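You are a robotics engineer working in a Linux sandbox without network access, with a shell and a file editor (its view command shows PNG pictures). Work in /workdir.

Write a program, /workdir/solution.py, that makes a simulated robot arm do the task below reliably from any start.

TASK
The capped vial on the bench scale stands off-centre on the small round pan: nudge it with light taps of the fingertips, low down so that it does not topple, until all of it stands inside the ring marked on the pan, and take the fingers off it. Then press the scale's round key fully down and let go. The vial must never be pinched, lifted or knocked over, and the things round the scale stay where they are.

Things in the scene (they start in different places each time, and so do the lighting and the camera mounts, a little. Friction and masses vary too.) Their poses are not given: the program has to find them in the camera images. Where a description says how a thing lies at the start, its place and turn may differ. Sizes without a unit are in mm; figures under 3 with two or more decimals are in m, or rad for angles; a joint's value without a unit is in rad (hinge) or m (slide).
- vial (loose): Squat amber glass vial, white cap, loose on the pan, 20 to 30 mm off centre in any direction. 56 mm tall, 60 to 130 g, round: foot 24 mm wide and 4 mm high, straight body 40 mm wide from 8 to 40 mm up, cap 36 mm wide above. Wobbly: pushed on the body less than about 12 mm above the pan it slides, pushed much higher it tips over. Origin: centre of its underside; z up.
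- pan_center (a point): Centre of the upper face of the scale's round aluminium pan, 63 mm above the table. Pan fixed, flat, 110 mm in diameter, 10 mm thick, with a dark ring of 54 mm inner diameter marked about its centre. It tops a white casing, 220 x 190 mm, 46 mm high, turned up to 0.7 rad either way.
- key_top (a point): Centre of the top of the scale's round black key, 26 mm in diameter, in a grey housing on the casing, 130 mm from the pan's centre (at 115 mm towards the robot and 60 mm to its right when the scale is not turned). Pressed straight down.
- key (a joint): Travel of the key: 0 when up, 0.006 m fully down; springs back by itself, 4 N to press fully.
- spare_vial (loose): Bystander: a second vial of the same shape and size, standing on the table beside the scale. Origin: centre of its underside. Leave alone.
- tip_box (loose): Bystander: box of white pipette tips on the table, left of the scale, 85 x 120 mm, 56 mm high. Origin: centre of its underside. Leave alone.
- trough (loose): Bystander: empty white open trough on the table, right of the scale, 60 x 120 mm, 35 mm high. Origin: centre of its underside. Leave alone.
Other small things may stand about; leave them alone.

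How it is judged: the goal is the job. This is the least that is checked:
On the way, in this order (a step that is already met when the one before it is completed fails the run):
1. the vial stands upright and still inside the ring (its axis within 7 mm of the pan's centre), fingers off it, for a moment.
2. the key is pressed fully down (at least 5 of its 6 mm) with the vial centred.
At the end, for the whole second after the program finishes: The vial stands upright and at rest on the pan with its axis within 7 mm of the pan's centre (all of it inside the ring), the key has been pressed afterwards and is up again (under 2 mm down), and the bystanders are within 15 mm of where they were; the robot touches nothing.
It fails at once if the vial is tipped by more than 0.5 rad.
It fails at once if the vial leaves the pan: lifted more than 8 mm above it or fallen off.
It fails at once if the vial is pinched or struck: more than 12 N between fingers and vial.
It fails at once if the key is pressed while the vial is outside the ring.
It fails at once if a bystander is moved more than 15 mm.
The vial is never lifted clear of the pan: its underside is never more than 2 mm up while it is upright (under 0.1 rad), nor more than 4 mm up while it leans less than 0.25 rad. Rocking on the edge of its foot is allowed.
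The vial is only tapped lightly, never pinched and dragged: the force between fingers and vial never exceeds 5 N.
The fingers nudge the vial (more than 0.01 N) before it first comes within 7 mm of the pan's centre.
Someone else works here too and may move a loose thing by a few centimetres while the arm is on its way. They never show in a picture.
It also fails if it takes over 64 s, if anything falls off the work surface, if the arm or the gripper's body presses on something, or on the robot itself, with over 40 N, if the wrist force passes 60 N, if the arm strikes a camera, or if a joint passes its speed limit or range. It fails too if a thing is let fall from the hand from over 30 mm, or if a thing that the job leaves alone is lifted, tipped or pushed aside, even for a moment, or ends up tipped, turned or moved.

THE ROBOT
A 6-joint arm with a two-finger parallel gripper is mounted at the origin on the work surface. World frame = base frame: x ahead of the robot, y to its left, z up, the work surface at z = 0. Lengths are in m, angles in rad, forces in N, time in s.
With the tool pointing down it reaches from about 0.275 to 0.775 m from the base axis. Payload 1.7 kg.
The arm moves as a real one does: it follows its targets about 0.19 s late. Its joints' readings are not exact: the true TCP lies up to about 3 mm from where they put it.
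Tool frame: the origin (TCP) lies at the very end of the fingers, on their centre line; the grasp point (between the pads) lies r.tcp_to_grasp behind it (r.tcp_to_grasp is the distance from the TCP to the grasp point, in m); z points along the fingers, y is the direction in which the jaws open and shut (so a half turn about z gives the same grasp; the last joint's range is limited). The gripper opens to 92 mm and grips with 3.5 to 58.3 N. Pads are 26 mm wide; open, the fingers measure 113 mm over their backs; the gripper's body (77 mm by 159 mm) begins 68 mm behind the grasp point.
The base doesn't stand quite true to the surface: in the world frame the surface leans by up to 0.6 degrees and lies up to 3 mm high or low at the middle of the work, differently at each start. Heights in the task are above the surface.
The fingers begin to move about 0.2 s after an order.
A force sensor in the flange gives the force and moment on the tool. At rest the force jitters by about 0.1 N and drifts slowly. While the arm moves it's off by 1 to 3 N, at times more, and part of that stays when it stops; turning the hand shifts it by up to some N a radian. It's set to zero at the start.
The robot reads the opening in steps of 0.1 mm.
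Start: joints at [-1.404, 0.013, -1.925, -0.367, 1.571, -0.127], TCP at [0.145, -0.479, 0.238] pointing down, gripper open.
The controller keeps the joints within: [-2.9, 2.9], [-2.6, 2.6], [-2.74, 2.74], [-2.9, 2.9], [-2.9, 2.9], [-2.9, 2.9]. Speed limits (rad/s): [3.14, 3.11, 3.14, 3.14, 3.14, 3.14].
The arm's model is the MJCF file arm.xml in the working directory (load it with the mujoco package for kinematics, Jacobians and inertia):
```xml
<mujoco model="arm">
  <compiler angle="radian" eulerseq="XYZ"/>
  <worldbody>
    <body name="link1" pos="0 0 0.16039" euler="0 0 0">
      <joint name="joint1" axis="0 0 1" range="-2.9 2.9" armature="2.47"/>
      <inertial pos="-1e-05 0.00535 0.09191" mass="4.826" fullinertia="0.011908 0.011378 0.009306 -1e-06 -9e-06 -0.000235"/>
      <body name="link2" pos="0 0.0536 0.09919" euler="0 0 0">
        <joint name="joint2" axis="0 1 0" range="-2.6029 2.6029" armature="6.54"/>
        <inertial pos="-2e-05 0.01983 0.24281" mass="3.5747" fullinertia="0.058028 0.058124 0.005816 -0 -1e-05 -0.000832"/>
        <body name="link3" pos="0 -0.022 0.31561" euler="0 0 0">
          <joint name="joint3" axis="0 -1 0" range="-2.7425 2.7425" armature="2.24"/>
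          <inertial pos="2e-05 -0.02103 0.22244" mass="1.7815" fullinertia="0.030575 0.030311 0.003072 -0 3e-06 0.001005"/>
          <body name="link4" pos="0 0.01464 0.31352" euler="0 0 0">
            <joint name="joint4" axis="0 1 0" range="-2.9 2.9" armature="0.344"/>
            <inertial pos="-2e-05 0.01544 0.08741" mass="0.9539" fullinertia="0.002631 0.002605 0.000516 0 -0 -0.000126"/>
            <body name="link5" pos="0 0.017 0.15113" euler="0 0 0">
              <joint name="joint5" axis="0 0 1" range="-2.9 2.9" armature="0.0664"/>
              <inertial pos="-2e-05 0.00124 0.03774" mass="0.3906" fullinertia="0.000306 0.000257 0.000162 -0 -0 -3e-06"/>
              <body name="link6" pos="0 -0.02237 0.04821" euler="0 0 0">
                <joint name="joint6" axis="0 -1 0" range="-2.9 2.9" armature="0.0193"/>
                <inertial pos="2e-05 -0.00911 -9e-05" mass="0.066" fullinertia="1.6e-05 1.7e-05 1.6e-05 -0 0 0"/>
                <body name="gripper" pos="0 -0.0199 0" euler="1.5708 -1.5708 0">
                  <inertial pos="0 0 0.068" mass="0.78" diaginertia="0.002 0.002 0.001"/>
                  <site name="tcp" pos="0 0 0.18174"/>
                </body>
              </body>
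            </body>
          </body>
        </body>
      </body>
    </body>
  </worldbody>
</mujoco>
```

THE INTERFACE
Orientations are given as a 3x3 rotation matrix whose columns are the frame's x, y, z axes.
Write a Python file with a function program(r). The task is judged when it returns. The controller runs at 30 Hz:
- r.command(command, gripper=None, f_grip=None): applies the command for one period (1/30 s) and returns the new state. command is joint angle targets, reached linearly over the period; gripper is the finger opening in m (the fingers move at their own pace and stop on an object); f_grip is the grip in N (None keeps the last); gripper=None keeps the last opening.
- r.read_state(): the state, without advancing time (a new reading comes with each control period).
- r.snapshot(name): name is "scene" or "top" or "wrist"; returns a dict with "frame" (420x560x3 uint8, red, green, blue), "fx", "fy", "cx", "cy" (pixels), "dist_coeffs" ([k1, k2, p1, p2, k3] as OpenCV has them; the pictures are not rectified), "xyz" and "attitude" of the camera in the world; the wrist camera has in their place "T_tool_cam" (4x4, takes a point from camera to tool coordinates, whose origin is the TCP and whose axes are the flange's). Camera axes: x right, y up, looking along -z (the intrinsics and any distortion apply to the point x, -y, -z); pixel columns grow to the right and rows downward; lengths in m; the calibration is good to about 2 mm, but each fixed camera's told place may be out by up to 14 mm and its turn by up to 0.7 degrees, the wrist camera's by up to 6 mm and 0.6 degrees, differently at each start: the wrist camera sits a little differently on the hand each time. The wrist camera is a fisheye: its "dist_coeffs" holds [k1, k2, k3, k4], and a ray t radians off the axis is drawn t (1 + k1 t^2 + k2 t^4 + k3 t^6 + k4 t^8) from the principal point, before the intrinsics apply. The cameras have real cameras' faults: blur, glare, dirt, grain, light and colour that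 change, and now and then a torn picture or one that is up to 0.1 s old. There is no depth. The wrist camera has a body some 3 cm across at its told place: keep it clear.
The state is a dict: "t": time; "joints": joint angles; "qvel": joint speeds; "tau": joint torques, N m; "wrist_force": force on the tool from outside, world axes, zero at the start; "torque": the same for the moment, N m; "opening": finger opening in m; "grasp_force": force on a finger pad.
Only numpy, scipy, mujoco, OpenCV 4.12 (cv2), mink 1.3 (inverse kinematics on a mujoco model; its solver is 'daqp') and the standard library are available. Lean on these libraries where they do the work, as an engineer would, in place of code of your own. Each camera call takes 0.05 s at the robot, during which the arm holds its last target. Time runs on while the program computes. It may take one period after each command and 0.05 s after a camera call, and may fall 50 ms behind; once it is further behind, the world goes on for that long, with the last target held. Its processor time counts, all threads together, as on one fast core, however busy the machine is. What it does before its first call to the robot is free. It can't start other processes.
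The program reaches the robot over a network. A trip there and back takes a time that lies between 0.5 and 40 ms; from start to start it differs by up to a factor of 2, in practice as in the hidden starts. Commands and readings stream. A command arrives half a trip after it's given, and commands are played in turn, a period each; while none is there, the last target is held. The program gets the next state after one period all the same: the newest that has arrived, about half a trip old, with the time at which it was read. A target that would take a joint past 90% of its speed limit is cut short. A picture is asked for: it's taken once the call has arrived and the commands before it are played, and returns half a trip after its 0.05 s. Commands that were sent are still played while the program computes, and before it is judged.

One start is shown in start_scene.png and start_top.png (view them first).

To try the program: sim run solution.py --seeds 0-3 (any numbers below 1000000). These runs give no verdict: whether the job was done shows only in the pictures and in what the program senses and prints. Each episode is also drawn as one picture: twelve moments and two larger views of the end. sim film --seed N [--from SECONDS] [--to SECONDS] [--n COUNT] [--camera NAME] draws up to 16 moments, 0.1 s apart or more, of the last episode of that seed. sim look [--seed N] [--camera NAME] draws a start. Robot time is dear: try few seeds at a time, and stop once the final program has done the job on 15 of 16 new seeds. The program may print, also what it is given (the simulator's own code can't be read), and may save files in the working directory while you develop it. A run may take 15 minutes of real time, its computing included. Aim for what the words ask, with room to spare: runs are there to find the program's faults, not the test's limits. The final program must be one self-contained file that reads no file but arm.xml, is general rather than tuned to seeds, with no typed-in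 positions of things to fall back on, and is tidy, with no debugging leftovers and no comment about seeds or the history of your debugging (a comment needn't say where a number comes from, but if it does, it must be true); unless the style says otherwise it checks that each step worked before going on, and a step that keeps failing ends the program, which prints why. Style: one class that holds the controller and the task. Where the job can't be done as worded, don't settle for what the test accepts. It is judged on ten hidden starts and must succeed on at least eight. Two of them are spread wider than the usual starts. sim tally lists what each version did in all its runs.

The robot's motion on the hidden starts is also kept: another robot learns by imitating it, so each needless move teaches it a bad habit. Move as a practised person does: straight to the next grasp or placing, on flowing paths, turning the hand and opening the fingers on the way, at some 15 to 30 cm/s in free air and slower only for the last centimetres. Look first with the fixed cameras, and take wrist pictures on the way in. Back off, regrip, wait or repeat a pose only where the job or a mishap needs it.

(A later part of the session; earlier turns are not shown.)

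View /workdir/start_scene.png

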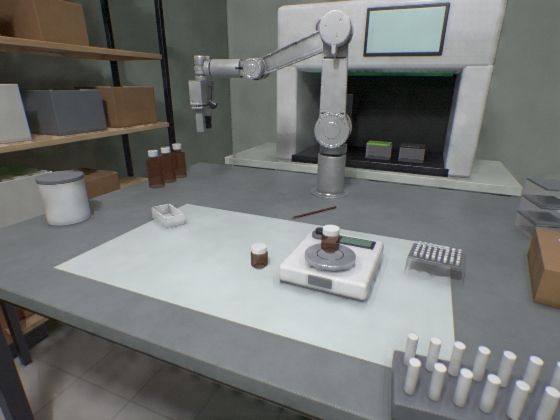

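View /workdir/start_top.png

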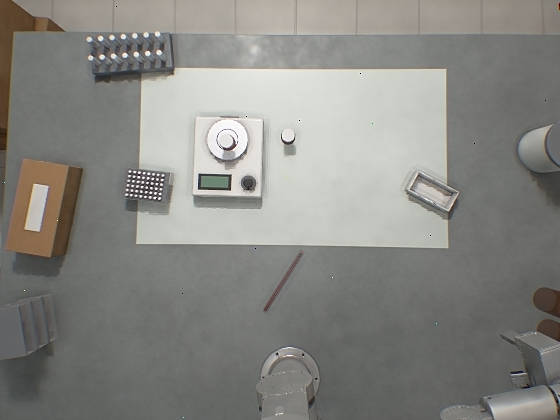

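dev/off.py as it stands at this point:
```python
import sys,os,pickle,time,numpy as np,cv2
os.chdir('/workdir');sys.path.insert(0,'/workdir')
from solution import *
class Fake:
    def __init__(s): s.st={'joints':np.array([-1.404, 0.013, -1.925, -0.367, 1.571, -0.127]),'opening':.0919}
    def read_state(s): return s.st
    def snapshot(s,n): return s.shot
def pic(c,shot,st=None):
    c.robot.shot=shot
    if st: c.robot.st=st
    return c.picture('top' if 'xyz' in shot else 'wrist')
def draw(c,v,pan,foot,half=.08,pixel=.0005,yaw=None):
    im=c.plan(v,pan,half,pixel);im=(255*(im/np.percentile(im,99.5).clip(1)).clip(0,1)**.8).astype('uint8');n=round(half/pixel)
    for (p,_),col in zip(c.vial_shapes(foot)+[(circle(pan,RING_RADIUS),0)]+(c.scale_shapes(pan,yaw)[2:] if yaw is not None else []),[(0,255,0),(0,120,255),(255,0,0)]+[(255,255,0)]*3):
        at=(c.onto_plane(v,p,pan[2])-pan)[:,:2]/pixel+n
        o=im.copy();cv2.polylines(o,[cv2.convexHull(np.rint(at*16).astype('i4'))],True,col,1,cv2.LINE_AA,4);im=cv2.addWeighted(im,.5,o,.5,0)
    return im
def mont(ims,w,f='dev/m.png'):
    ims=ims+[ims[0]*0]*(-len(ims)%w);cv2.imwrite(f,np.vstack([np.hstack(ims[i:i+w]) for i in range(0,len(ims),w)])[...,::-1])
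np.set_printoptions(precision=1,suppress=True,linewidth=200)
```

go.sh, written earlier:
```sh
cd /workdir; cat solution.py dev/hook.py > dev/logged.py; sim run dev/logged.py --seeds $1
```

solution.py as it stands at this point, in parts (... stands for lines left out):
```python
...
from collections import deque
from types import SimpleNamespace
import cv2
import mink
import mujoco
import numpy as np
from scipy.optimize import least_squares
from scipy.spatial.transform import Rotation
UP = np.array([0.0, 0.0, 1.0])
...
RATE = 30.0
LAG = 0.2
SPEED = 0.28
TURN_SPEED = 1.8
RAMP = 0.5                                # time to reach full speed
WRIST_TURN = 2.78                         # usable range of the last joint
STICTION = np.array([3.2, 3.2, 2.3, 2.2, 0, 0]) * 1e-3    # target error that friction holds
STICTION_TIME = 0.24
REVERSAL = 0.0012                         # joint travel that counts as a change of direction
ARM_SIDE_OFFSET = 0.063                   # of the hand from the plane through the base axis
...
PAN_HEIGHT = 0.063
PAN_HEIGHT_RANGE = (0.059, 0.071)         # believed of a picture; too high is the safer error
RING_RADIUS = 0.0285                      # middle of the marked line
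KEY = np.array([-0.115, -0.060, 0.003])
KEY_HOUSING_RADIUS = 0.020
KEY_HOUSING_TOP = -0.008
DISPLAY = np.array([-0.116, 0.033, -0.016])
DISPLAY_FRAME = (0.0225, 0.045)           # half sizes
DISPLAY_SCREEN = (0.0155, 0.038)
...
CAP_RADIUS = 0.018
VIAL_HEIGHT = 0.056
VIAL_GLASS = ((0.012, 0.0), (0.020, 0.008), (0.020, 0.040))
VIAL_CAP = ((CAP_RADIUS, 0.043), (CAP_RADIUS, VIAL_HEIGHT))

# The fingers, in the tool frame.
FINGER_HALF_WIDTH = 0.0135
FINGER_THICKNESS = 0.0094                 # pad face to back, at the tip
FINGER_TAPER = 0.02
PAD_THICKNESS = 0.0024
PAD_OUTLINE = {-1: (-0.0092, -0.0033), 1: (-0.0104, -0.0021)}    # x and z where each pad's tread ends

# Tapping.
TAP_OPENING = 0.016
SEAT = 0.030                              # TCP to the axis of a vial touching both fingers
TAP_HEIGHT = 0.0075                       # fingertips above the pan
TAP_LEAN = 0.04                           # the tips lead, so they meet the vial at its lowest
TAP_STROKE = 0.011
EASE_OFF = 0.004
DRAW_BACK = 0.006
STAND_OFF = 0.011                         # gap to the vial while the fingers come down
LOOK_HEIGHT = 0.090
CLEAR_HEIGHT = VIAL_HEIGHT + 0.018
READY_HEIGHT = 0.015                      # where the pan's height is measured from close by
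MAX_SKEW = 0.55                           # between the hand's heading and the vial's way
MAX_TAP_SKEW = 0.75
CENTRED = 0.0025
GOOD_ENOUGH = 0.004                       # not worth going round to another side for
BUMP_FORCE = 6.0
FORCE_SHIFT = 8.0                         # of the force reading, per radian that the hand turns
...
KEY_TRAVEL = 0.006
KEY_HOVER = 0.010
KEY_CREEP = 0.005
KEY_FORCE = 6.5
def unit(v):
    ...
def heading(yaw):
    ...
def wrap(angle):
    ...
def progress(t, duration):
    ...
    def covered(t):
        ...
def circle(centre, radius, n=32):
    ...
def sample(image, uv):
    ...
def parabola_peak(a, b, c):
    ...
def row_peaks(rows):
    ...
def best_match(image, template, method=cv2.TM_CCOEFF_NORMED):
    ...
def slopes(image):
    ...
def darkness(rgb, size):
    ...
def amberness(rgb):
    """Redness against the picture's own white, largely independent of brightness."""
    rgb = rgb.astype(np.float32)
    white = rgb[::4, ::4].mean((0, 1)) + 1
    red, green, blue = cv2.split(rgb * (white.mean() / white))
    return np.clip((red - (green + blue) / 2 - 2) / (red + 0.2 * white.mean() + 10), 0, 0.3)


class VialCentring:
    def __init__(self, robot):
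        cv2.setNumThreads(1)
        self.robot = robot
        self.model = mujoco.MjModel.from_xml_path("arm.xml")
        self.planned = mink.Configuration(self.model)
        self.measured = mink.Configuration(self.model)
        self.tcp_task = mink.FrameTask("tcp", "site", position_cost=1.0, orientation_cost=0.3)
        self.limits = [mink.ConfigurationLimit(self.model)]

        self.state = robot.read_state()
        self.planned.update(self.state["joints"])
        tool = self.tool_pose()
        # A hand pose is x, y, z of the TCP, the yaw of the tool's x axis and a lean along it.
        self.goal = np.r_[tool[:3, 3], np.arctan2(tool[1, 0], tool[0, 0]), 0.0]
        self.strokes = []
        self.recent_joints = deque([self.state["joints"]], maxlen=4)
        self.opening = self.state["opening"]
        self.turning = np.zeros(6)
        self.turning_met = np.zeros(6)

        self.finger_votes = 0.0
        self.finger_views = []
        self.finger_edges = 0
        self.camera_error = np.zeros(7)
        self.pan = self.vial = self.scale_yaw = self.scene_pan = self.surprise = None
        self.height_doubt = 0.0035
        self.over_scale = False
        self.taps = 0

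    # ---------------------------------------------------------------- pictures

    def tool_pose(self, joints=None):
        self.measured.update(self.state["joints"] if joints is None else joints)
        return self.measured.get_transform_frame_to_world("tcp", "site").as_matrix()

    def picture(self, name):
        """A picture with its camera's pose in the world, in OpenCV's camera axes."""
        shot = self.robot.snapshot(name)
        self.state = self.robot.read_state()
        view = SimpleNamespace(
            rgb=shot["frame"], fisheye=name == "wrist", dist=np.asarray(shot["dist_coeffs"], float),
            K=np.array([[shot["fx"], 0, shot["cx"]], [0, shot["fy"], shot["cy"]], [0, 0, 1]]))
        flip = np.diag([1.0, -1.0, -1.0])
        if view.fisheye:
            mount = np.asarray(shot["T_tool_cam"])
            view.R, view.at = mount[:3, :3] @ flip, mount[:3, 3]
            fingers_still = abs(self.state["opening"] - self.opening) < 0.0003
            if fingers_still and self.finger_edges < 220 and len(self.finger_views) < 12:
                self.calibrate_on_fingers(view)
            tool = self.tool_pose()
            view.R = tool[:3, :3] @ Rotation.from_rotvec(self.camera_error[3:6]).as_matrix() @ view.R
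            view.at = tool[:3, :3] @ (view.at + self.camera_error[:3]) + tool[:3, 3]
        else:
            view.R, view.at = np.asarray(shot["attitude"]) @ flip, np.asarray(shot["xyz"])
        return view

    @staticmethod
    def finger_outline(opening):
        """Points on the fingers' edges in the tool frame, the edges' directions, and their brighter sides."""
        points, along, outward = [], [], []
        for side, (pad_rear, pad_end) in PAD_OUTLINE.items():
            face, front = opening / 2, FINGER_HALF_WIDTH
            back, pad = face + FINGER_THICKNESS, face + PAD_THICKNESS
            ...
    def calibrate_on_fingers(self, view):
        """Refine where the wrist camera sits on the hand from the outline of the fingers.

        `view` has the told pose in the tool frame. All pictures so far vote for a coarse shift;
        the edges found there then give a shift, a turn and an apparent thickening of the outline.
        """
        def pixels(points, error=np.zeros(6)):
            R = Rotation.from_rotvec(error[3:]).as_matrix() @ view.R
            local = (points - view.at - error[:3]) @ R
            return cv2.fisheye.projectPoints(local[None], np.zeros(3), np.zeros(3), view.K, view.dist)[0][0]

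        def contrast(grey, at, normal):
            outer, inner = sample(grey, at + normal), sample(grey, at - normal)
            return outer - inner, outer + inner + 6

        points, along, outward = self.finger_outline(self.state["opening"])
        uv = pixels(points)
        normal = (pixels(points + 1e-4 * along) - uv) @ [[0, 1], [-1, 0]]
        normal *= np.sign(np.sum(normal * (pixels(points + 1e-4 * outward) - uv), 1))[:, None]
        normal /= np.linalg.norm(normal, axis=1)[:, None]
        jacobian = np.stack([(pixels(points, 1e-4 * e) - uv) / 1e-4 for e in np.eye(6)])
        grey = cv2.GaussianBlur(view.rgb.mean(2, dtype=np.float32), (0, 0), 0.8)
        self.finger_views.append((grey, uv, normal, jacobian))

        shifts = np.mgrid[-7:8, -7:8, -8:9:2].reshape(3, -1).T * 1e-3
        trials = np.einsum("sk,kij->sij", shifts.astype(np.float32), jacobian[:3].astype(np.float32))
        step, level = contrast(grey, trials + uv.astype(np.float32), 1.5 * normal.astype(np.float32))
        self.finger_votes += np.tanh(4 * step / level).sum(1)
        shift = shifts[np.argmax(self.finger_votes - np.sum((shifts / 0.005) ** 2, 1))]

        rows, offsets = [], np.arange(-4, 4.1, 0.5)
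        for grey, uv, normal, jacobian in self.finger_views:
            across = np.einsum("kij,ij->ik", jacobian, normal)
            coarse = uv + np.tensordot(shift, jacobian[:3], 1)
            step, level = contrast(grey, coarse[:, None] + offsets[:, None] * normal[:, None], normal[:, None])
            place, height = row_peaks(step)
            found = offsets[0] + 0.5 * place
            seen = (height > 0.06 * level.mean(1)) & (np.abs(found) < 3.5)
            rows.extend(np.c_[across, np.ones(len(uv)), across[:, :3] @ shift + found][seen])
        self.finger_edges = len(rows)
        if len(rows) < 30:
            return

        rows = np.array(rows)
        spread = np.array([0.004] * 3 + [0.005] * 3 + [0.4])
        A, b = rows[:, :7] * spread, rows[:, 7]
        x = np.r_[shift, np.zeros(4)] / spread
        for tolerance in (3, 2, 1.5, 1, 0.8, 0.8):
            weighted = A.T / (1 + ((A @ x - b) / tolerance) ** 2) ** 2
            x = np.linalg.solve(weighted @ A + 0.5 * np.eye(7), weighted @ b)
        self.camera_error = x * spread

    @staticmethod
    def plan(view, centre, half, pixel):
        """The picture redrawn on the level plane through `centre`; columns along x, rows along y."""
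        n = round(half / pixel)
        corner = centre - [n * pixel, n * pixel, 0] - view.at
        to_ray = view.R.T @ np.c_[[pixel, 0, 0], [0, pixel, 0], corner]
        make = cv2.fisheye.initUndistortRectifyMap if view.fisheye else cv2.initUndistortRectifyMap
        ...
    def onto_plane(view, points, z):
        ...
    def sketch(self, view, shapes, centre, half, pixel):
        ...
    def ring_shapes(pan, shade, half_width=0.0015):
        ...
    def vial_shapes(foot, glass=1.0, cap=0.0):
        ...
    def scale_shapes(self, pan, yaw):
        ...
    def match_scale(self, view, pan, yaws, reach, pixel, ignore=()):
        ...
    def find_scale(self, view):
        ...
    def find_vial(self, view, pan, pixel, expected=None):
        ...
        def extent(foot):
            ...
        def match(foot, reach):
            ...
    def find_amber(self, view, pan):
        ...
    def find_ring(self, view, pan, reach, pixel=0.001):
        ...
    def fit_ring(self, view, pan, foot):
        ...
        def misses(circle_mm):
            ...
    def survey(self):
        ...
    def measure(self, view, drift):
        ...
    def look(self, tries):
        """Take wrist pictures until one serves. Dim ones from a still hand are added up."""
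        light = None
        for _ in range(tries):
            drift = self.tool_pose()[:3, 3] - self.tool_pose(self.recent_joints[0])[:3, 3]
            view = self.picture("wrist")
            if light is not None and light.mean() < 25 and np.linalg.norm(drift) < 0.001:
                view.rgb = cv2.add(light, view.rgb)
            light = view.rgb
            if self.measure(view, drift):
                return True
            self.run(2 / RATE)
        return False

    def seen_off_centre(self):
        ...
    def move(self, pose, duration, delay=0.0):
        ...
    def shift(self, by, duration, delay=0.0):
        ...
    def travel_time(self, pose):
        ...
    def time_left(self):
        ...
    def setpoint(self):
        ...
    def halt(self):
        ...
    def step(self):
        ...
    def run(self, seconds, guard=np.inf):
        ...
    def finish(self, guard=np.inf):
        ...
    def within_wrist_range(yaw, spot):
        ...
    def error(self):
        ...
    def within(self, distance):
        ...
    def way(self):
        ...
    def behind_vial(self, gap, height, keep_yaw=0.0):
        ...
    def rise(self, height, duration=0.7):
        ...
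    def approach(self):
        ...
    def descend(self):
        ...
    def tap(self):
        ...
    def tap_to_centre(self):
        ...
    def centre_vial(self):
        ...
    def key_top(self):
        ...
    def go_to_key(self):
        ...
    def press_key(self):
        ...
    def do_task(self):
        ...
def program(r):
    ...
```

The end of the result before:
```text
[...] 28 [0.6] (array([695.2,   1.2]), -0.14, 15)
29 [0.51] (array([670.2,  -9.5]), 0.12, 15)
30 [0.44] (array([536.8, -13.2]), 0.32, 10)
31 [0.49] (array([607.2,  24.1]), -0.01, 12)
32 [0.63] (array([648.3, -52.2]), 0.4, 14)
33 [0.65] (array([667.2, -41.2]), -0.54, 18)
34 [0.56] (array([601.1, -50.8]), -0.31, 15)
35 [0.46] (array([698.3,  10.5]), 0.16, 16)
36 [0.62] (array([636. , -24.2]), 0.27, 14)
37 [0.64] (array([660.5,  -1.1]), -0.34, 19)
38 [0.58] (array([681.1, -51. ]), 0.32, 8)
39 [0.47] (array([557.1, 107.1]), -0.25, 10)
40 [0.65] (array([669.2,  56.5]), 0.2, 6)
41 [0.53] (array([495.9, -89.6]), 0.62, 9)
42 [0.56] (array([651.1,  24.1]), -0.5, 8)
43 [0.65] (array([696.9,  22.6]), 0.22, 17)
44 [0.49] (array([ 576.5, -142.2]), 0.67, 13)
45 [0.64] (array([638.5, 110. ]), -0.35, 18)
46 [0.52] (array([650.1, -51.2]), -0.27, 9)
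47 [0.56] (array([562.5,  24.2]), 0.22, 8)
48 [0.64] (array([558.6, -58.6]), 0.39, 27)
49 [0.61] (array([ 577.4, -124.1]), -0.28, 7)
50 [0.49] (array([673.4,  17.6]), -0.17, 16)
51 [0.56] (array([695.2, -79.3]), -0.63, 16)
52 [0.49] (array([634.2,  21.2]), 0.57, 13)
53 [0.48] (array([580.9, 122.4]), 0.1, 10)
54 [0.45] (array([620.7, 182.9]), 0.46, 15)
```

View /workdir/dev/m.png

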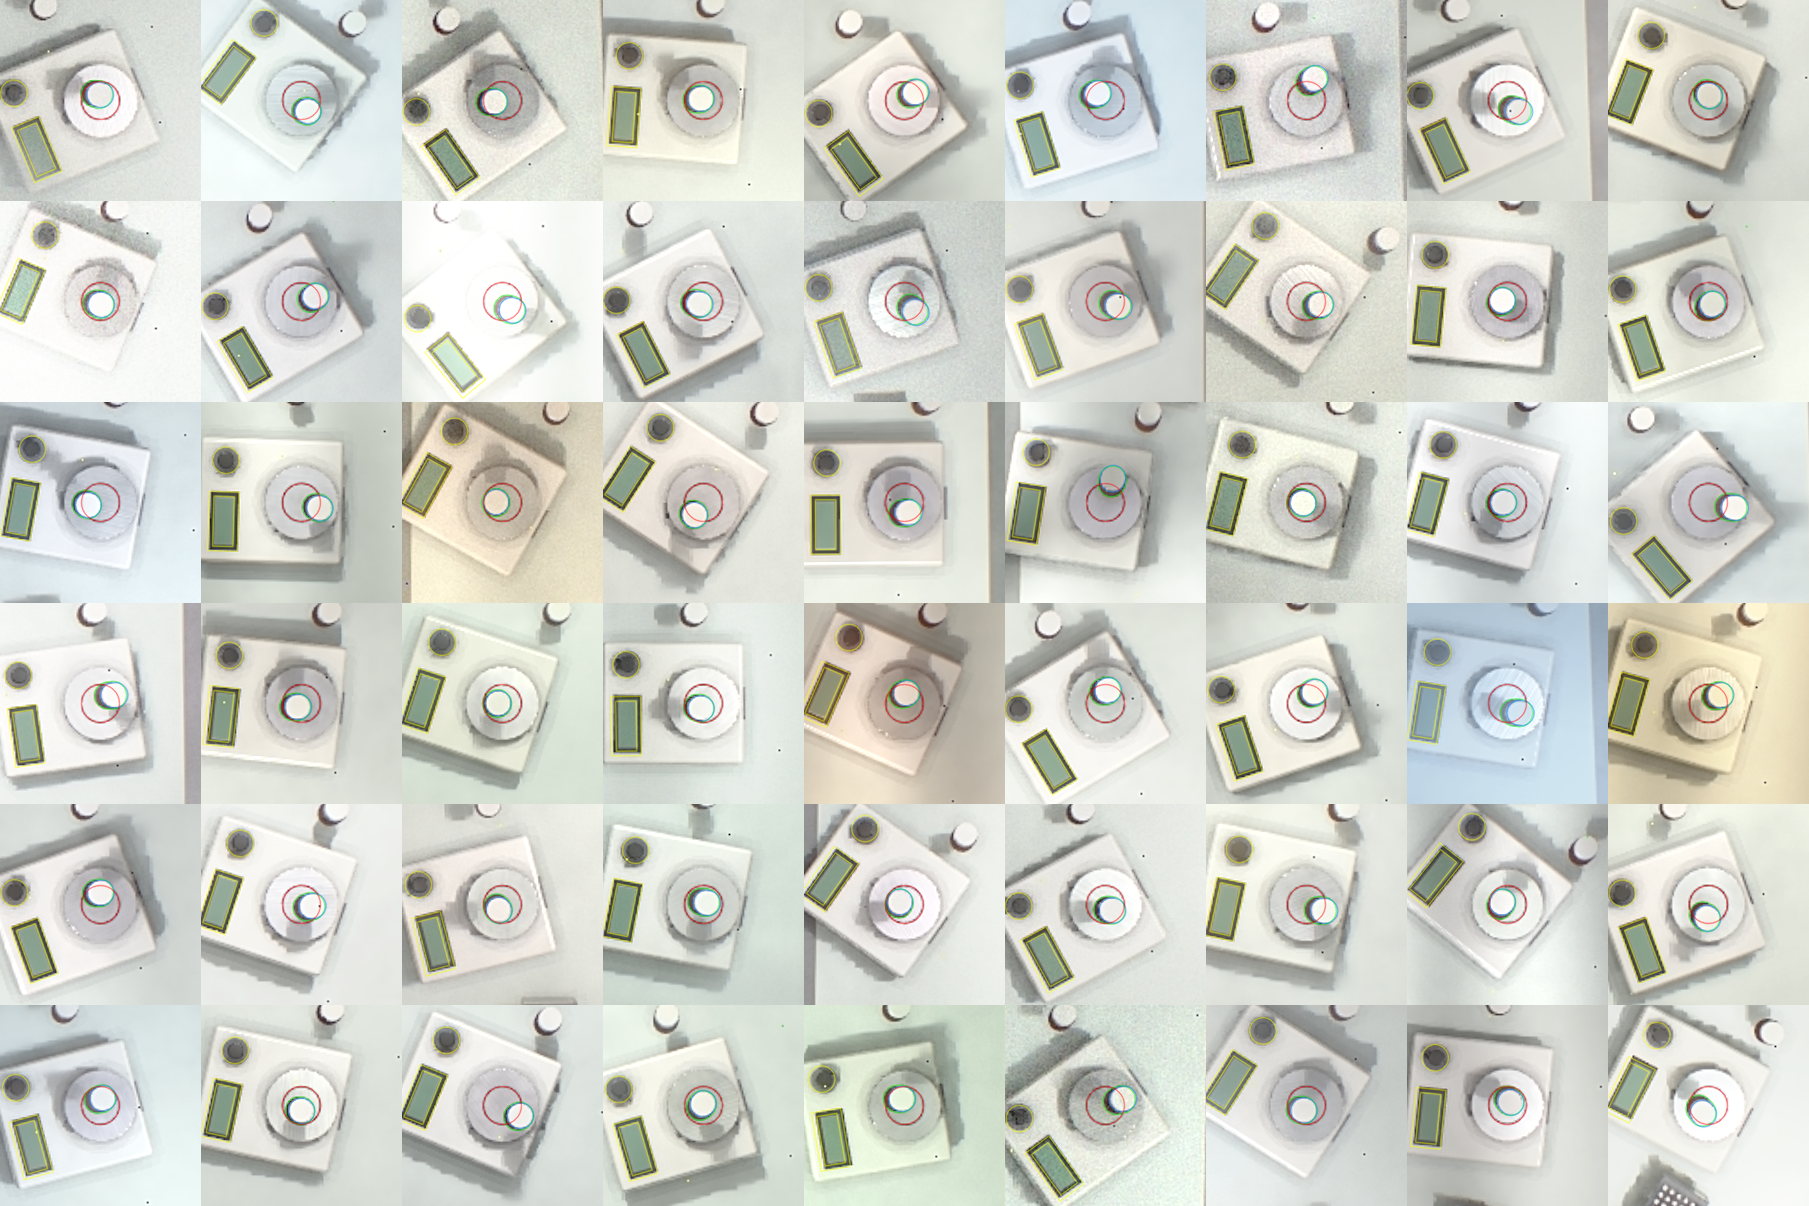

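```bash
cd /workdir; sh dev/go.sh 204,309,312,325 | grep -v -e printed -e drawn| cut -c1-140
```

```text
seed 204: ran (16.42 s, 0.62 s of it while the program computed)
  peaks (forces smoothed over 0.04 s; joint_speed as a share of its limit): {'wrist_N': 24.46, 'joint_speed': 0.25}
    survey [654.  47.  63.] [-10.1 -10.6   0. ] -0.4 True
    3.73 n1 pan [639.5  58.3  63. ] off [-10.1 -10.6] tool [ 39.9  18.3 100.2] yaw 0.81 [-3.3 -1.4  4.4] 39 
    5.17 n2 pan [639.2  57.8  59. ] off [-10.1 -10.6] tool [40.1 -0.2 19.7] yaw 0.81 [-3.9 -1.9  5.4] 50 
       tap False z 0.0..11.8 F 33.1
    7.31 n2 pan [644.1  59.2  66.7] off [-11.  -10.3] tool [37.8 -2.  89.5] yaw 0.81 [ 0.8 -0.1 -3.5] 142 
    8.61 n1 pan [644.5  59.2  66.7] off [-11.1 -10.4] tool [41.1 -0.5 16.1] yaw 0.81 [ 0.8  0.  -3.6] 158 
       tap True z 6.6..7.8 F 1.3
    10.03 n1 pan [644.6  58.7  66.7] off [-4.3 -3.4] tool [35.8 -0.5  7.5] yaw 0.81 [ 0.8  0.  -3.6] 163 
       tap True z 6.4..8.5 F 1.2
    11.17 n1 pan [644.9  58.7  66.7] off [1.  1.1] tool [35.6 -0.9  7.5] yaw 0.81 [ 0.8  0.  -3.6] 165 
    scene check 0.8 [4.  1.8 0. ]
    key stop -3.3 peak 15.7 t 1.5 5.6:1.0 1.8:1.4 -0.1:2.2 -0.7:2.9 -1.1:3.0 -1.5:3.7 -2.0:3.6 -2.5:4.0 -3.0:4.5 -3.3:13.1
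    Done: the vial is about 1.5 mm from the centre after 3 tap(s), and the key has been pressed.
    saved 31
seed 309: ran (12.81 s)
  peaks (forces smoothed over 0.04 s; joint_speed as a share of its limit): {'wrist_N': 22.55, 'joint_speed': 0.42}
    survey [ 506. -168.   63.] [  8.7 -26.8   0. ] 0.17 True
    2.74 n1 pan [ 485. -159.   63.] off [  8.5 -26.5] tool [ 56.6  16.2 100.5] yaw 1.88 [-4.6  0.2 -2.3] 166 
    3.98 n1 pan [ 484.3 -158.3   60.8] off [  9.5 -27.5] tool [40.2  0.5 18.5] yaw 1.88 [-4.8 -0.1 -2.4] 250 
       tap True z 6.6..8.5 F 1.5
    5.35 n1 pan [ 484.2 -158.    60.6] off [  6.1 -19.2] tool [33.7  0.8  7.8] yaw 1.88 [-4.8 -0.1 -2.4] 250 
       tap True z 6.7..8.4 F 0.9
    6.42 n1 pan [ 484.3 -158.    60.6] off [  2.5 -10. ] tool [33.7  0.8  7.6] yaw 1.88 [-4.8 -0.1 -2.4] 250 
       tap True z 6.5..8.4 F 1.9
    7.49 n1 pan [ 484.4 -158.1   60.6] off [-0.5 -0.4] tool [33.6  0.5  7.6] yaw 1.88 [-4.8 -0.1 -2.4] 250 
    scene check 0.93 [-0.9 -1.2  0. ]
    key stop -2.9 peak 18.0 t 1.5 5.8:0.2 2.3:1.4 0.7:2.5 0.1:2.9 -0.3:2.9 -0.8:3.1 -1.3:3.2 -1.8:4.0 -2.2:4.1 -2.7:7.4
    Done: the vial is about 0.7 mm from the centre after 3 tap(s), and the key has been pressed.
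    saved 29
seed 312: ran (14.55 s)
  peaks (forces smoothed over 0.04 s; joint_speed as a share of its limit): {'wrist_N': 21.63, 'joint_speed': 0.41}
    survey [661.  31.  63.] [27.5  7.4  0. ] -0.67 True
    3.84 n1 pan [675.1  38.3  63. ] off [27.3  7.4] tool [24.8 -4.1 99.4] yaw -2.80 [-0.5 -4.9 -0.3] 147 
    5.09 n1 pan [675.2  37.3  63.1] off [28.   7.7] tool [40.8  0.  16. ] yaw -2.80 [-0.5 -5.7 -0.2] 211 
       tap True z 7.6..8.8 F 1.5
    6.47 n1 pan [675.   37.4  63.1] off [18.6  4.7] tool [34.1 -1.1  7.2] yaw -2.80 [-0.5 -5.5 -0.2] 244 
       tap True z 6.2..8.8 F 1.9
    7.56 n1 pan [675.   37.5  63.1] off [8.6 2.8] tool [34.3 -1.3  7.2] yaw -2.80 [-0.5 -5.5 -0.2] 244 
       tap True z 6.2..8.8 F 1.7
    8.64 n1 pan [675.   37.7  63.1] off [-0.4 -0.4] tool [34.1 -1.1  7.2] yaw -2.80 [-0.5 -5.5 -0.2] 244 
    scene check 0.83 [-0.9  0.6  0. ]
    key stop -3.0 peak 16.4 t 1.6 6.2:-0.4 2.5:1.2 0.7:2.0 0.1:2.8 -0.2:3.3 -0.7:3.6 -1.2:3.4 -1.8:3.5 -2.3:4.0 -2.8:6.4 -2.9:13.1
    Done: the vial is about 0.6 mm from the centre after 3 tap(s), and the key has been pressed.
    saved 30
seed 325: ran (11.79 s, 0.13 s of it while the program computed)
  peaks (forces smoothed over 0.04 s; joint_speed as a share of its limit): {'wrist_N': 18.55, 'joint_speed': 0.21}
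    survey [661.  65.  63.] [-4.3 -4.6  0. ] 0.19 True
    3.64 n1 pan [665.9  78.7  63. ] off [-6.6 -5.5] tool [53.5  6.4 99. ] yaw 0.82 [-2.6 -5.3 -1.7] 133 
    4.88 n1 pan [665.7  78.   64.1] off [-6.7 -5.4] tool [40.   0.1 15.2] yaw 0.70 [-2.7 -5.8 -1.8] 214 
       tap True z 6.5..7.8 F 2.2
    6.24 n1 pan [665.7  77.6  64.1] off [-0.1 -0. ] tool [33.6 -0.4  7.6] yaw 0.70 [-2.9 -5.9 -1.5] 265 
    scene check 0.93 [2.4 1.  0. ]
    key stop -4.3 peak 14.8 t 1.9 5.9:0.3 2.3:-0.4 0.7:0.7 0.4:1.1 0.1:1.5 -0.4:2.0 -0.9:2.1 -1.5:2.6 -2.0:3.2 -2.5:2.6 -3.0:3.3 -3.5:3.5 -4
    Done: the vial is about 0.1 mm from the centre after 1 tap(s), and the key has been pressed.
    saved 28
4 run
```

```bash
cd /workdir/dev; cat > t16.py <<'E'
from off import *
import glob
sh=np.mgrid[-7:8,-7:8,-8:9:2].reshape(3,-1).T*1e-3
for k in [3,4,5,6,7,8]+list(range(9,len(glob.glob('dev/r*.pkl')))):
    R=pickle.load(open(f'dev/r{k}.pkl','rb'));P=[p for p in R['pics'] if p['name']=='wrist'][:7];c=VialCentring(Fake());o=[]
    for p in P:
        c.opening=.016 if p['state']['opening']<.05 else p['state']['opening'];n=len(c.finger_views);pic(c,p['shot'],p['state'])
        if len(c.finger_views)==n: continue
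        v=c.finger_votes-np.sum((sh/.005)**2,1);b=v.argmax();m=v[b]-v[np.abs(sh[:,2]-sh[b,2])>.003].max()
        o.append(f"{'o' if c.opening>.05 else 'c'} e{c.finger_edges} m{m:.1f} z{c.camera_error[2]*1e3:.1f}")
    print(k,' | '.join(o))
E
python t16.py
```

```text
3 o e60 m8.3 z-0.5 | o e131 m27.3 z-0.5 | o e201 m43.6 z-0.7 | o e271 m57.6 z-0.8
4 o e92 m6.2 z0.2 | o e176 m14.0 z0.1 | c e268 m18.1 z-0.0
5 o e92 m4.3 z-5.9 | o e177 m7.0 z-6.0 | c e253 m7.0 z-6.0
6 o e92 m8.6 z-2.2 | o e174 m9.4 z-2.1 | c e266 m14.8 z-2.2
7 o e62 m6.3 z-4.6 | o e68 m6.0 z-4.7 | o e68 m6.0 z-4.7 | o e149 m6.8 z-4.5 | c e199 m7.5 z-4.2 | c e250 m9.2 z-4.3
8 o e60 m8.6 z-0.5 | o e80 m8.1 z-0.6 | o e144 m17.3 z-0.6 | o e214 m38.5 z-0.7 | c e286 m43.7 z-0.9
9 o e64 m7.5 z0.1 | o e147 m16.0 z0.1 | c e235 m20.2 z0.1
10 o e60 m8.3 z-0.5 | o e130 m27.4 z-0.6 | c e202 m31.1 z-0.6 | c e273 m32.8 z-0.7
11 o e62 m6.3 z-4.6 | o e67 m6.0 z-4.6 | o e136 m11.0 z-4.4 | o e180 m18.6 z-4.4 | o e243 m27.4 z-4.3
12 o e92 m10.3 z3.0 | o e178 m19.5 z2.9 | c e263 m21.8 z2.9
13 o e92 m5.1 z0.2 | o e183 m8.2 z0.1 | c e264 m8.4 z0.1
14 o e91 m2.9 z-3.9 | o e173 m5.7 z-4.0 | c e252 m11.6 z-4.0
15 o e61 m7.9 z2.9 | o e114 m11.9 z2.4 | o e169 m24.2 z2.1 | o e231 m33.0 z2.2
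16 o e92 m10.5 z-3.1 | o e168 m15.8 z-3.1 | c e234 m6.3 z-3.2
17 o e92 m9.7 z1.3 | o e170 m18.4 z1.3 | c e248 m17.9 z1.3
18 o e81 m7.8 z-0.5 | o e173 m14.9 z-0.5 | c e255 m10.3 z-0.5
19 o e58 m6.1 z2.9 | o e150 m16.1 z2.5 | c e235 m16.4 z2.3
20 o e52 m2.7 z0.5 | o e93 m8.5 z1.5 | c e154 m10.7 z1.2 | c e173 m7.5 z1.4 | c e184 m5.7 z1.4
21 o e62 m6.4 z-4.5 | o e128 m11.3 z-4.3 | o e199 m9.8 z-4.1 | c e262 m12.5 z-4.1
22 o e54 m3.1 z-1.1 | o e121 m12.7 z-0.8 | o e193 m28.1 z-0.8 | o e265 m46.6 z-0.8
23 o e72 m8.1 z-3.7 | o e157 m13.0 z-3.7 | c e234 m18.4 z-3.6
24 o e74 m4.6 z0.5 | o e154 m11.8 z0.5 | c e221 m8.3 z0.7
25 o e74 m4.6 z0.5 | o e154 m11.8 z0.5 | c e237 m13.2 z0.7
26 o e71 m10.5 z-3.7 | o e159 m10.7 z-3.9 | c e229 m8.2 z-3.9
27 o e36 m0.6 z4.5 | o e42 m1.0 z4.4 | o e75 m9.7 z-3.6 | o e75 m9.6 z-3.6 | o e85 m9.7 z-3.5 | o e95 m9.8 z-3.5 | o e108 m10.1 z-3.5
28 o e58 m1.6 z-1.3 | o e133 m0.9 z-1.7 | c e214 m2.1 z-1.8 | c e265 m6.8 z-1.5
29 o e92 m8.5 z-2.1 | o e166 m13.2 z-2.3 | c e250 m16.2 z-2.4
30 o e72 m9.1 z-0.3 | o e147 m20.6 z-0.3 | c e211 m20.7 z-0.2 | c e244 m7.3 z-0.2
31 o e36 m0.9 z4.6 | o e39 m0.8 z4.4 | c e39 m0.8 z4.4 | c e50 m1.0 z5.4 | c e86 m6.6 z-3.1 | c e142 m7.4 z-3.5 | c e158 m4.0 z-3.6
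```

```bash
cd /workdir; python - <<'E'
s=open('solution.py').read()
def rep(a,b):
    global s
    assert a in s,a
    s=s.replace(a,b)
rep("        rows, offsets = [], np.arange(-4, 4.1, 0.5)\n","        rows, per_finger, offsets = [], 0, np.arange(-4, 4.1, 0.5)\n")
rep("        self.finger_edges = len(rows)\n        if len(rows) < 30:\n","            per_finger += seen.reshape(2, -1).sum(1)\n        self.finger_edges = per_finger.min()\n        if self.finger_edges < 15:\n")
rep("        self.finger_edges = 0\n","        self.finger_edges = 0             # edge points found on the finger that shows less\n")
rep("self.finger_edges < 220 and len(self.finger_views) < 12","not self.calibrated(3 * FINGER_EDGES)")
rep("    @staticmethod\n    def finger_outline",'''    def calibrated(self, edges):
        """Whether both fingers have shown that many edge points, or more pictures are of no use."""
        return self.finger_edges >= edges or len(self.finger_views) >= 25

    @staticmethod
    def finger_outline''')
rep("            if self.measure(view, drift):","            if self.calibrated(FINGER_EDGES) and self.measure(view, drift):")
rep("PAD_OUTLINE =","FINGER_EDGES = 35                         # edge points on each finger that a calibration needs\nPAD_OUTLINE =")
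open('solution.py','w').write(s)
E
cd dev; python t16.py | cut -c1-170
```

```text
3 o e24 m8.3 z-0.5 | o e60 m27.3 z-0.5 | o e96 m43.6 z-0.7 | o e132 m57.6 z-0.8
4 o e46 m6.2 z0.2 | o e84 m14.0 z0.1 | c e130 m18.1 z-0.0
5 o e46 m4.3 z-5.9 | o e87 m7.0 z-6.0 | c e124 m7.0 z-6.0
6 o e46 m8.6 z-2.2 | o e82 m9.4 z-2.1 | c e128 m14.8 z-2.2
7 o e26 m6.3 z-4.6 | o e26 m6.0 z-4.7 | o e26 m6.0 z-4.7 | o e68 m6.8 z-4.5 | c e95 m7.5 z-4.2 | c e123 m9.2 z-4.3
8 o e24 m8.6 z-0.5 | o e24 m8.1 z-0.6 | o e56 m17.3 z-0.6 | o e92 m38.5 z-0.7 | c e128 m43.7 z-0.9
9 o e28 m7.5 z0.1 | o e73 m16.0 z0.1 | c e116 m20.2 z0.1
10 o e24 m8.3 z-0.5 | o e60 m27.4 z-0.6 | c e96 m31.1 z-0.6 | c e132 m32.8 z-0.7
11 o e26 m6.3 z-4.6 | o e26 m6.0 z-4.6 | o e68 m11.0 z-4.4 | o e88 m18.6 z-4.4 | o e119 m27.4 z-4.3
12 o e46 m10.3 z3.0 | o e86 m19.5 z2.9 | c e130 m21.8 z2.9
13 o e46 m5.1 z0.2 | o e91 m8.2 z0.1 | c e126 m8.4 z0.1
14 o e45 m2.9 z-3.9 | o e81 m5.7 z-4.0 | c e120 m11.6 z-4.0
15 o e28 m7.9 z2.9 | o e55 m11.9 z2.4 | o e83 m24.2 z2.1 | o e113 m33.0 z2.2
16 o e46 m10.5 z-3.1 | o e82 m15.8 z-3.1 | c e114 m6.3 z-3.2
17 o e46 m9.7 z1.3 | o e78 m18.4 z1.3 | c e118 m17.9 z1.3
18 o e35 m7.8 z-0.5 | o e81 m14.9 z-0.5 | c e119 m10.3 z-0.5
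19 o e29 m6.1 z2.9 | o e75 m16.1 z2.5 | c e115 m16.4 z2.3
20 o e17 m2.7 z0.5 | o e42 m8.5 z1.5 | c e73 m10.7 z1.2 | c e82 m7.5 z1.4 | c e89 m5.7 z1.4
21 o e26 m6.4 z-4.5 | o e61 m11.3 z-4.3 | o e96 m9.8 z-4.1 | c e130 m12.5 z-4.1
22 o e18 m3.1 z-1.1 | o e52 m12.7 z-0.8 | o e88 m28.1 z-0.8 | o e124 m46.6 z-0.8
23 o e36 m8.1 z-3.7 | o e76 m13.0 z-3.7 | c e115 m18.4 z-3.6
24 o e28 m4.6 z0.5 | o e62 m11.8 z0.5 | c e103 m8.3 z0.7 | c e149 m11.7 z0.7
25 o e28 m4.6 z0.5 | o e62 m11.8 z0.5 | c e105 m13.2 z0.7
26 o e35 m10.5 z-3.7 | o e77 m10.7 z-3.9 | c e114 m8.2 z-3.9
27 o e0 m0.6 z0.0 | o e0 m1.0 z0.0 | o e25 m9.7 z-3.6 | o e25 m9.6 z-3.6 | o e25 m9.7 z-3.5 | o e25 m9.8 z-3.5 | o e27 m10.1 z-3.5
28 o e29 m1.6 z-1.3 | o e65 m0.9 z-1.7 | c e104 m2.1 z-1.8 | c e129 m6.8 z-1.5
29 o e46 m8.5 z-2.1 | o e74 m13.2 z-2.3 | c e114 m16.2 z-2.4
30 o e36 m9.1 z-0.3 | o e66 m20.6 z-0.3 | c e94 m20.7 z-0.2 | c e112 m7.3 z-0.2
31 o e0 m0.9 z0.0 | o e0 m0.8 z0.0 | c e0 m0.8 z0.0 | c e7 m1.0 z0.0 | c e26 m6.6 z-3.1 | c e54 m7.4 z-3.5 | c e65 m4.0 z-3.6
```

```bash
cd /workdir; sed -i 's/^FINGER_EDGES = 35/FINGER_EDGES = 24/; s/3 \* FINGER_EDGES/4 * FINGER_EDGES/' solution.py; sh dev/go.sh 204 | grep -v -e printed -e drawn| cut -c1-140; (sim run solution.py --seeds 400-403; sim run solution.py --seeds 404-407) | grep -v -e printed -e drawn
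```

```text
seed 204: ran (13.27 s, 0.31 s of it while the program computed)
  peaks (forces smoothed over 0.04 s; joint_speed as a share of its limit): {'wrist_N': 19.59, 'joint_speed': 0.25}
    survey [654.  47.  63.] [-10.1 -10.6   0. ] -0.4 True
    3.88 n2 pan [644.   58.8  63. ] off [-12.  -11.9] tool [41.1 15.6 91.5] yaw 0.81 [ 0.2  0.2 -3.8] 26 
    5.12 n1 pan [644.4  58.6  67.2] off [-11.6 -11.4] tool [41.4 -0.7 12.1] yaw 0.81 [ 0.1  0.1 -3.7] 27 
       tap True z 6.6..7.6 F 1.6
    6.50 n1 pan [644.6  58.2  67.7] off [-4.7 -4.7] tool [35.4 -0.7  7.1] yaw 0.81 [ 0.2  0.4 -3.8] 35 
       tap True z 6.4..8.2 F 2.5
    7.58 n1 pan [645.   58.2  67.7] off [1.2 0.9] tool [35.6 -0.8  7.5] yaw 0.81 [ 0.2  0.4 -3.8] 36 
    scene check 0.8 [4.5 1.4 0. ]
    key stop -4.3 peak 16.0 t 2.0 6.5:0.3 2.9:0.5 1.2:2.0 0.8:1.6 0.6:1.5 0.1:2.2 -0.5:2.4 -1.0:2.8 -1.5:2.9 -2.0:2.9 -2.5:3.6 -3.0:4.1 -3.5
    Done: the vial is about 1.5 mm from the centre after 2 tap(s), and the key has been pressed.
    saved 32
1 run
seed 400: ran (12.7 s, 0.05 s of it while the program computed)
  peaks (forces smoothed over 0.04 s; joint_speed as a share of its limit): {'wrist_N': 21.08, 'joint_speed': 0.3}
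    Done: the vial is about 0.5 mm from the centre after 2 tap(s), and the key has been pressed.
seed 401: ran (16.78 s, 0.12 s of it while the program computed)
  peaks (forces smoothed over 0.04 s; joint_speed as a share of its limit): {'wrist_N': 15.69, 'joint_speed': 0.59}
    Done: the vial is about 1.3 mm from the centre after 2 tap(s), and the key has been pressed.
seed 402: ran (13.66 s, 0.05 s of it while the program computed)
  peaks (forces smoothed over 0.04 s; joint_speed as a share of its limit): {'wrist_N': 22.55, 'joint_speed': 0.3}
    Done: the vial is about 0.5 mm from the centre after 2 tap(s), and the key has been pressed.
seed 403: ran (13.3 s, 0.12 s of it while the program computed)
  peaks (forces smoothed over 0.04 s; joint_speed as a share of its limit): {'wrist_N': 19.73, 'joint_speed': 0.31}
    Done: the vial is about 0.2 mm from the centre after 2 tap(s), and the key has been pressed.
4 run
seed 404: ran (11.57 s, 0.27 s of it while the program computed)
  peaks (forces smoothed over 0.04 s; joint_speed as a share of its limit): {'wrist_N': 18.06, 'joint_speed': 0.2}
    Done: the vial is about 0.5 mm from the centre after 1 tap(s), and the key has been pressed.
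seed 405: ran (13.1 s, 0.12 s of it while the program computed)
  peaks (forces smoothed over 0.04 s; joint_speed as a share of its limit): {'wrist_N': 16.94, 'joint_speed': 0.37}
    Done: the vial is about 0.8 mm from the centre after 2 tap(s), and the key has been pressed.
seed 406: ran (12.76 s, 0.05 s of it while the program computed)
  peaks (forces smoothed over 0.04 s; joint_speed as a share of its limit): {'wrist_N': 18.76, 'joint_speed': 0.38}
    Done: the vial is about 0.1 mm from the centre after 2 tap(s), and the key has been pressed.
seed 407: ran (12.06 s, 0.38 s of it while the program computed)
  peaks (forces smoothed over 0.04 s; joint_speed as a share of its limit): {'wrist_N': 24.01, 'joint_speed': 0.22}
    Done: the vial is about 0.9 mm from the centre after 2 tap(s), and the key has been pressed.
4 run
```

```bash
cd /workdir; (sim run solution.py --seeds 408-411; sim run solution.py --seeds 412-415) | grep -v -e printed -e drawn; sim tally | tail -2; python - <<'E'
import cv2,glob,numpy as np
ims=[]
for s in range(400,416):
    f=glob.glob(f'pics/film_*_{s}.png')[-1];im=cv2.imread(f);a=im[675:,:600];b=im[675:,600:][130:310,210:450]
    x=np.hstack([cv2.resize(a,(240,180)),b]);cv2.putText(x,str(s),(3,15),0,.5,(0,255,255));ims.append(x)
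cv2.imwrite('dev/m.png',np.vstack([np.hstack(ims[i:i+4]) for i in range(0,16,4)]))
E
cp pics/film_*_401.png dev/f401.png
```

View /workdir/dev/m.png

View /workdir/dev/f401.png

```text
seed 408: ran (12.45 s, 0.12 s of it while the program computed)
  peaks (forces smoothed over 0.04 s; joint_speed as a share of its limit): {'wrist_N': 22.36, 'joint_speed': 0.28}
    Done: the vial is about 0.3 mm from the centre after 2 tap(s), and the key has been pressed.
seed 409: ran (13.33 s, 0.23 s of it while the program computed)
  peaks (forces smoothed over 0.04 s; joint_speed as a share of its limit): {'wrist_N': 19.56, 'joint_speed': 0.4}
    Done: the vial is about 0.6 mm from the centre after 2 tap(s), and the key has been pressed.
seed 410: ran (13.53 s)
  peaks (forces smoothed over 0.04 s; joint_speed as a share of its limit): {'wrist_N': 19.64, 'joint_speed': 0.37}
    Done: the vial is about 0.5 mm from the centre after 2 tap(s), and the key has been pressed.
seed 411: ran (12.32 s, 0.23 s of it while the program computed)
  peaks (forces smoothed over 0.04 s; joint_speed as a share of its limit): {'wrist_N': 21.66, 'joint_speed': 0.34}
    Done: the vial is about 0.4 mm from the centre after 1 tap(s), and the key has been pressed.
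4 run
seed 412: ran (13.27 s, 0.05 s of it while the program computed)
  peaks (forces smoothed over 0.04 s; joint_speed as a share of its limit): {'wrist_N': 20.78, 'joint_speed': 0.36}
    Done: the vial is about 1.5 mm from the centre after 2 tap(s), and the key has been pressed.
seed 413: ran (13.24 s, 0.13 s of it while the program computed)
  peaks (forces smoothed over 0.04 s; joint_speed as a share of its limit): {'wrist_N': 19.93, 'joint_speed': 0.3}
    Done: the vial is about 0.4 mm from the centre after 2 tap(s), and the key has been pressed.
seed 414: ran (11.97 s, 0.11 s of it while the program computed)
  peaks (forces smoothed over 0.04 s; joint_speed as a share of its limit): {'wrist_N': 25.22, 'joint_speed': 0.35}
    Done: the vial is about 0.7 mm from the centre after 2 tap(s), and the key has been pressed.
seed 415: ran (14.35 s, 0.1 s of it while the program computed)
  peaks (forces smoothed over 0.04 s; joint_speed as a share of its limit): {'wrist_N': 16.77, 'joint_speed': 0.21}
    Done: the vial is about 0.0 mm from the centre after 1 tap(s), and the key has been pressed.
4 run
version 17, dev/logged.py: 1 runs, on seeds 204; peak wrist force 20 N, highest fall 0 mm, largest shift of a thing to be left alone 0 mm
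version 18, solution.py as it stands: 16 runs, on seeds 400-415; peak wrist force 25 N, highest fall 0 mm, largest shift of a thing to be left alone 0 mm
```

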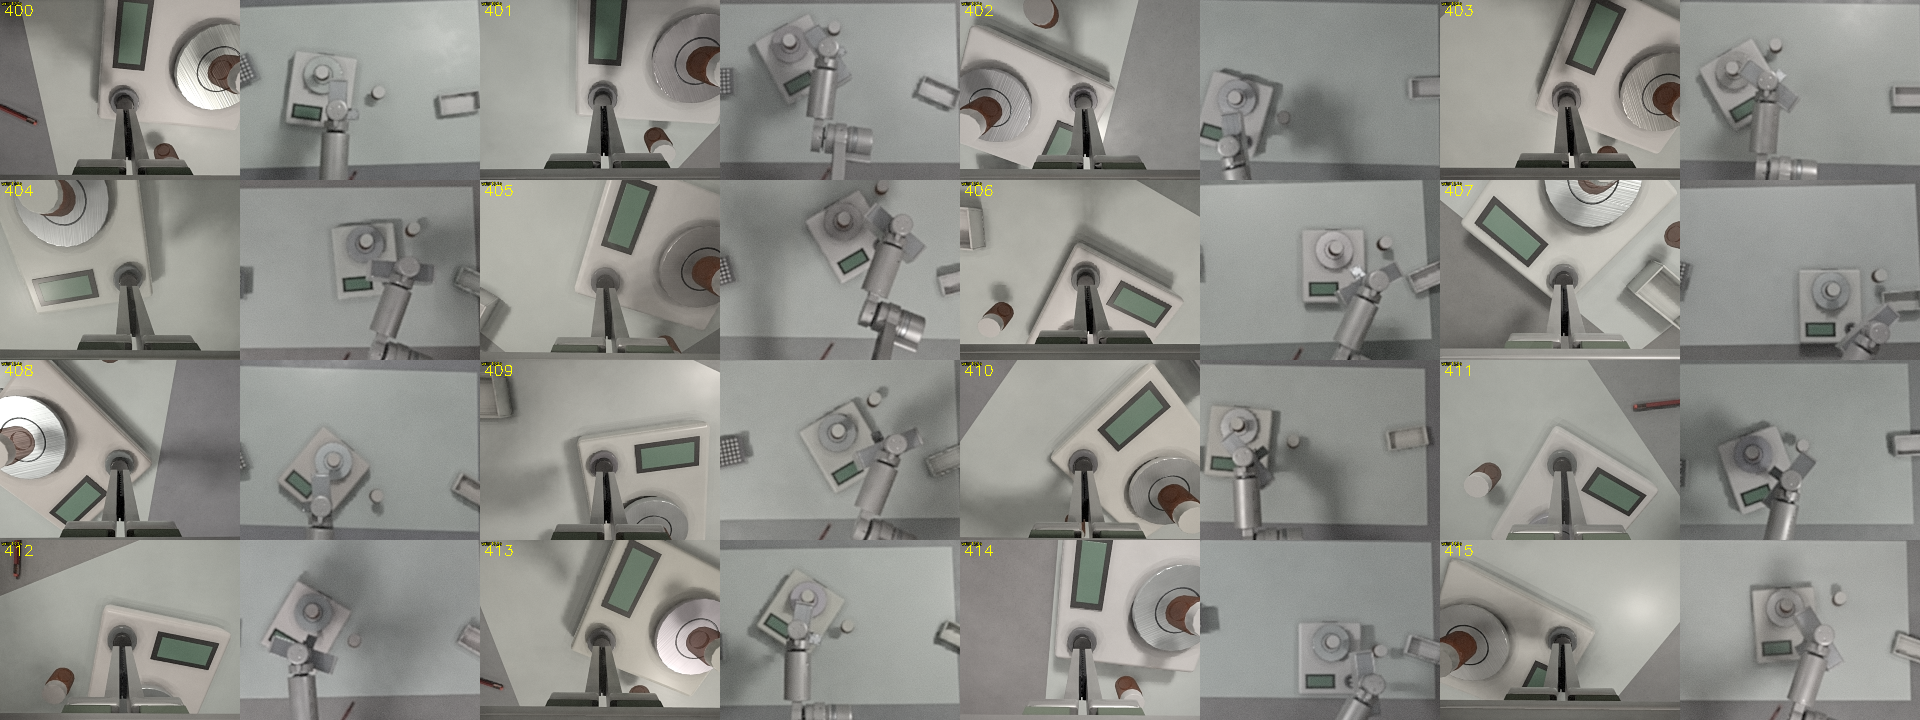

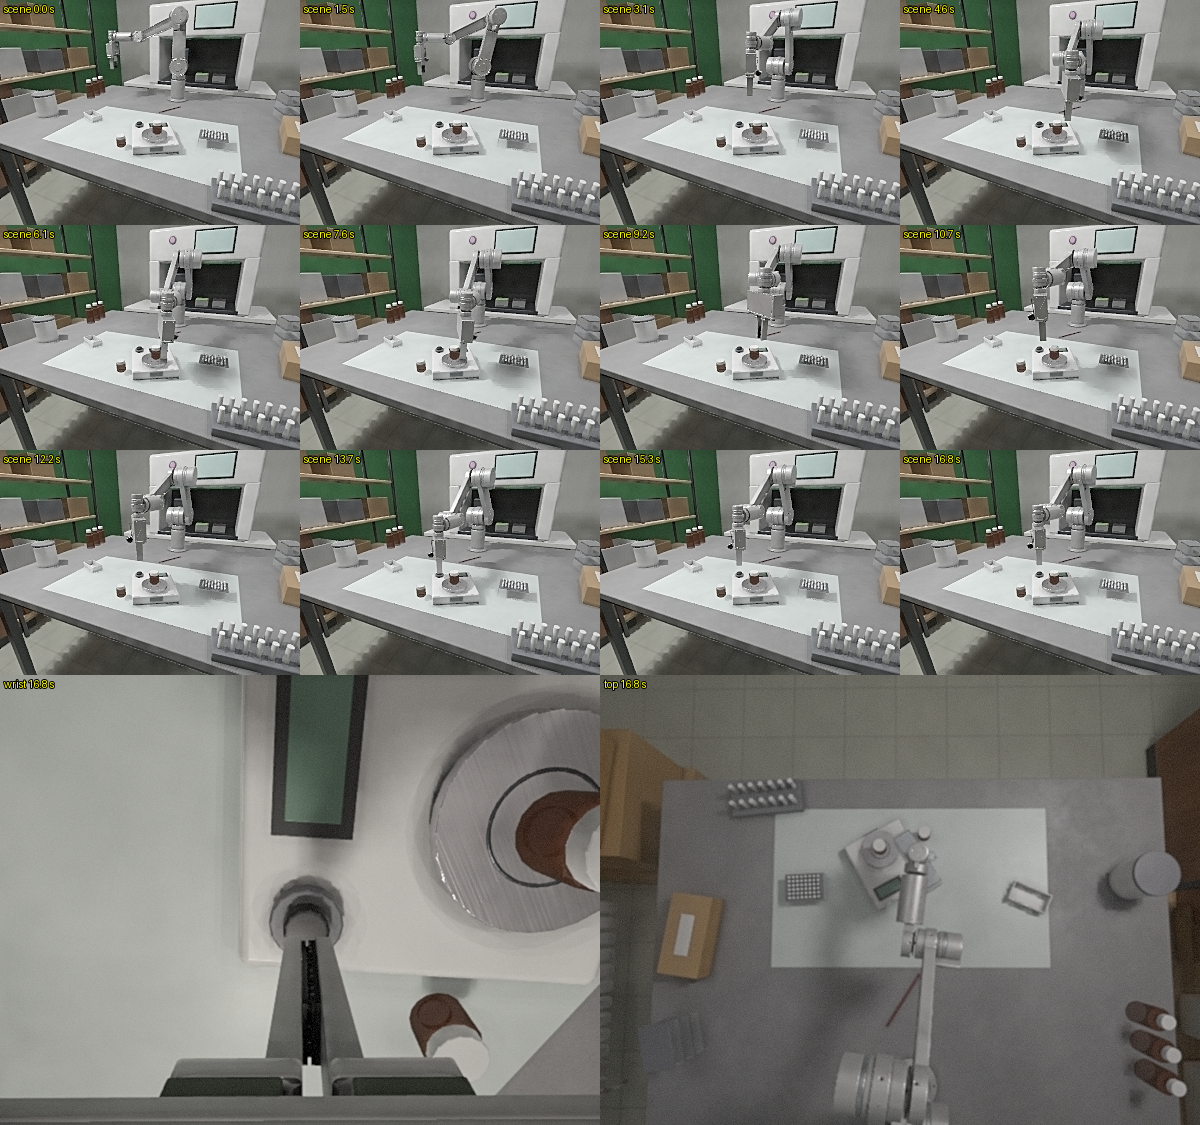

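```bash
cd /workdir; python - <<'E'
import re
s=open('solution.py').read()
print([n for n in re.findall(r'^([A-Z_]+) =',s,re.M)+re.findall(r'def (\w+)',s) if len(re.findall(r'\b'+n+r'\b',s))<2], s.count('\nclass '), len(s.splitlines()))
E
grep -n -i -E "seed|debug|pickle|open\(|print" solution.py; sim tally | tail -1
```

```text
['__init__', 'program'] 1 774
766:        print(f"Done: the vial is about {1e3 * np.linalg.norm(self.error()):.1f} mm from the centre "
774:        print(f"Stopped: {problem}.")
version 18, solution.py as it stands: 16 runs, on seeds 400-415; peak wrist force 25 N, highest fall 0 mm, largest shift of a thing to be left alone 0 mm
```

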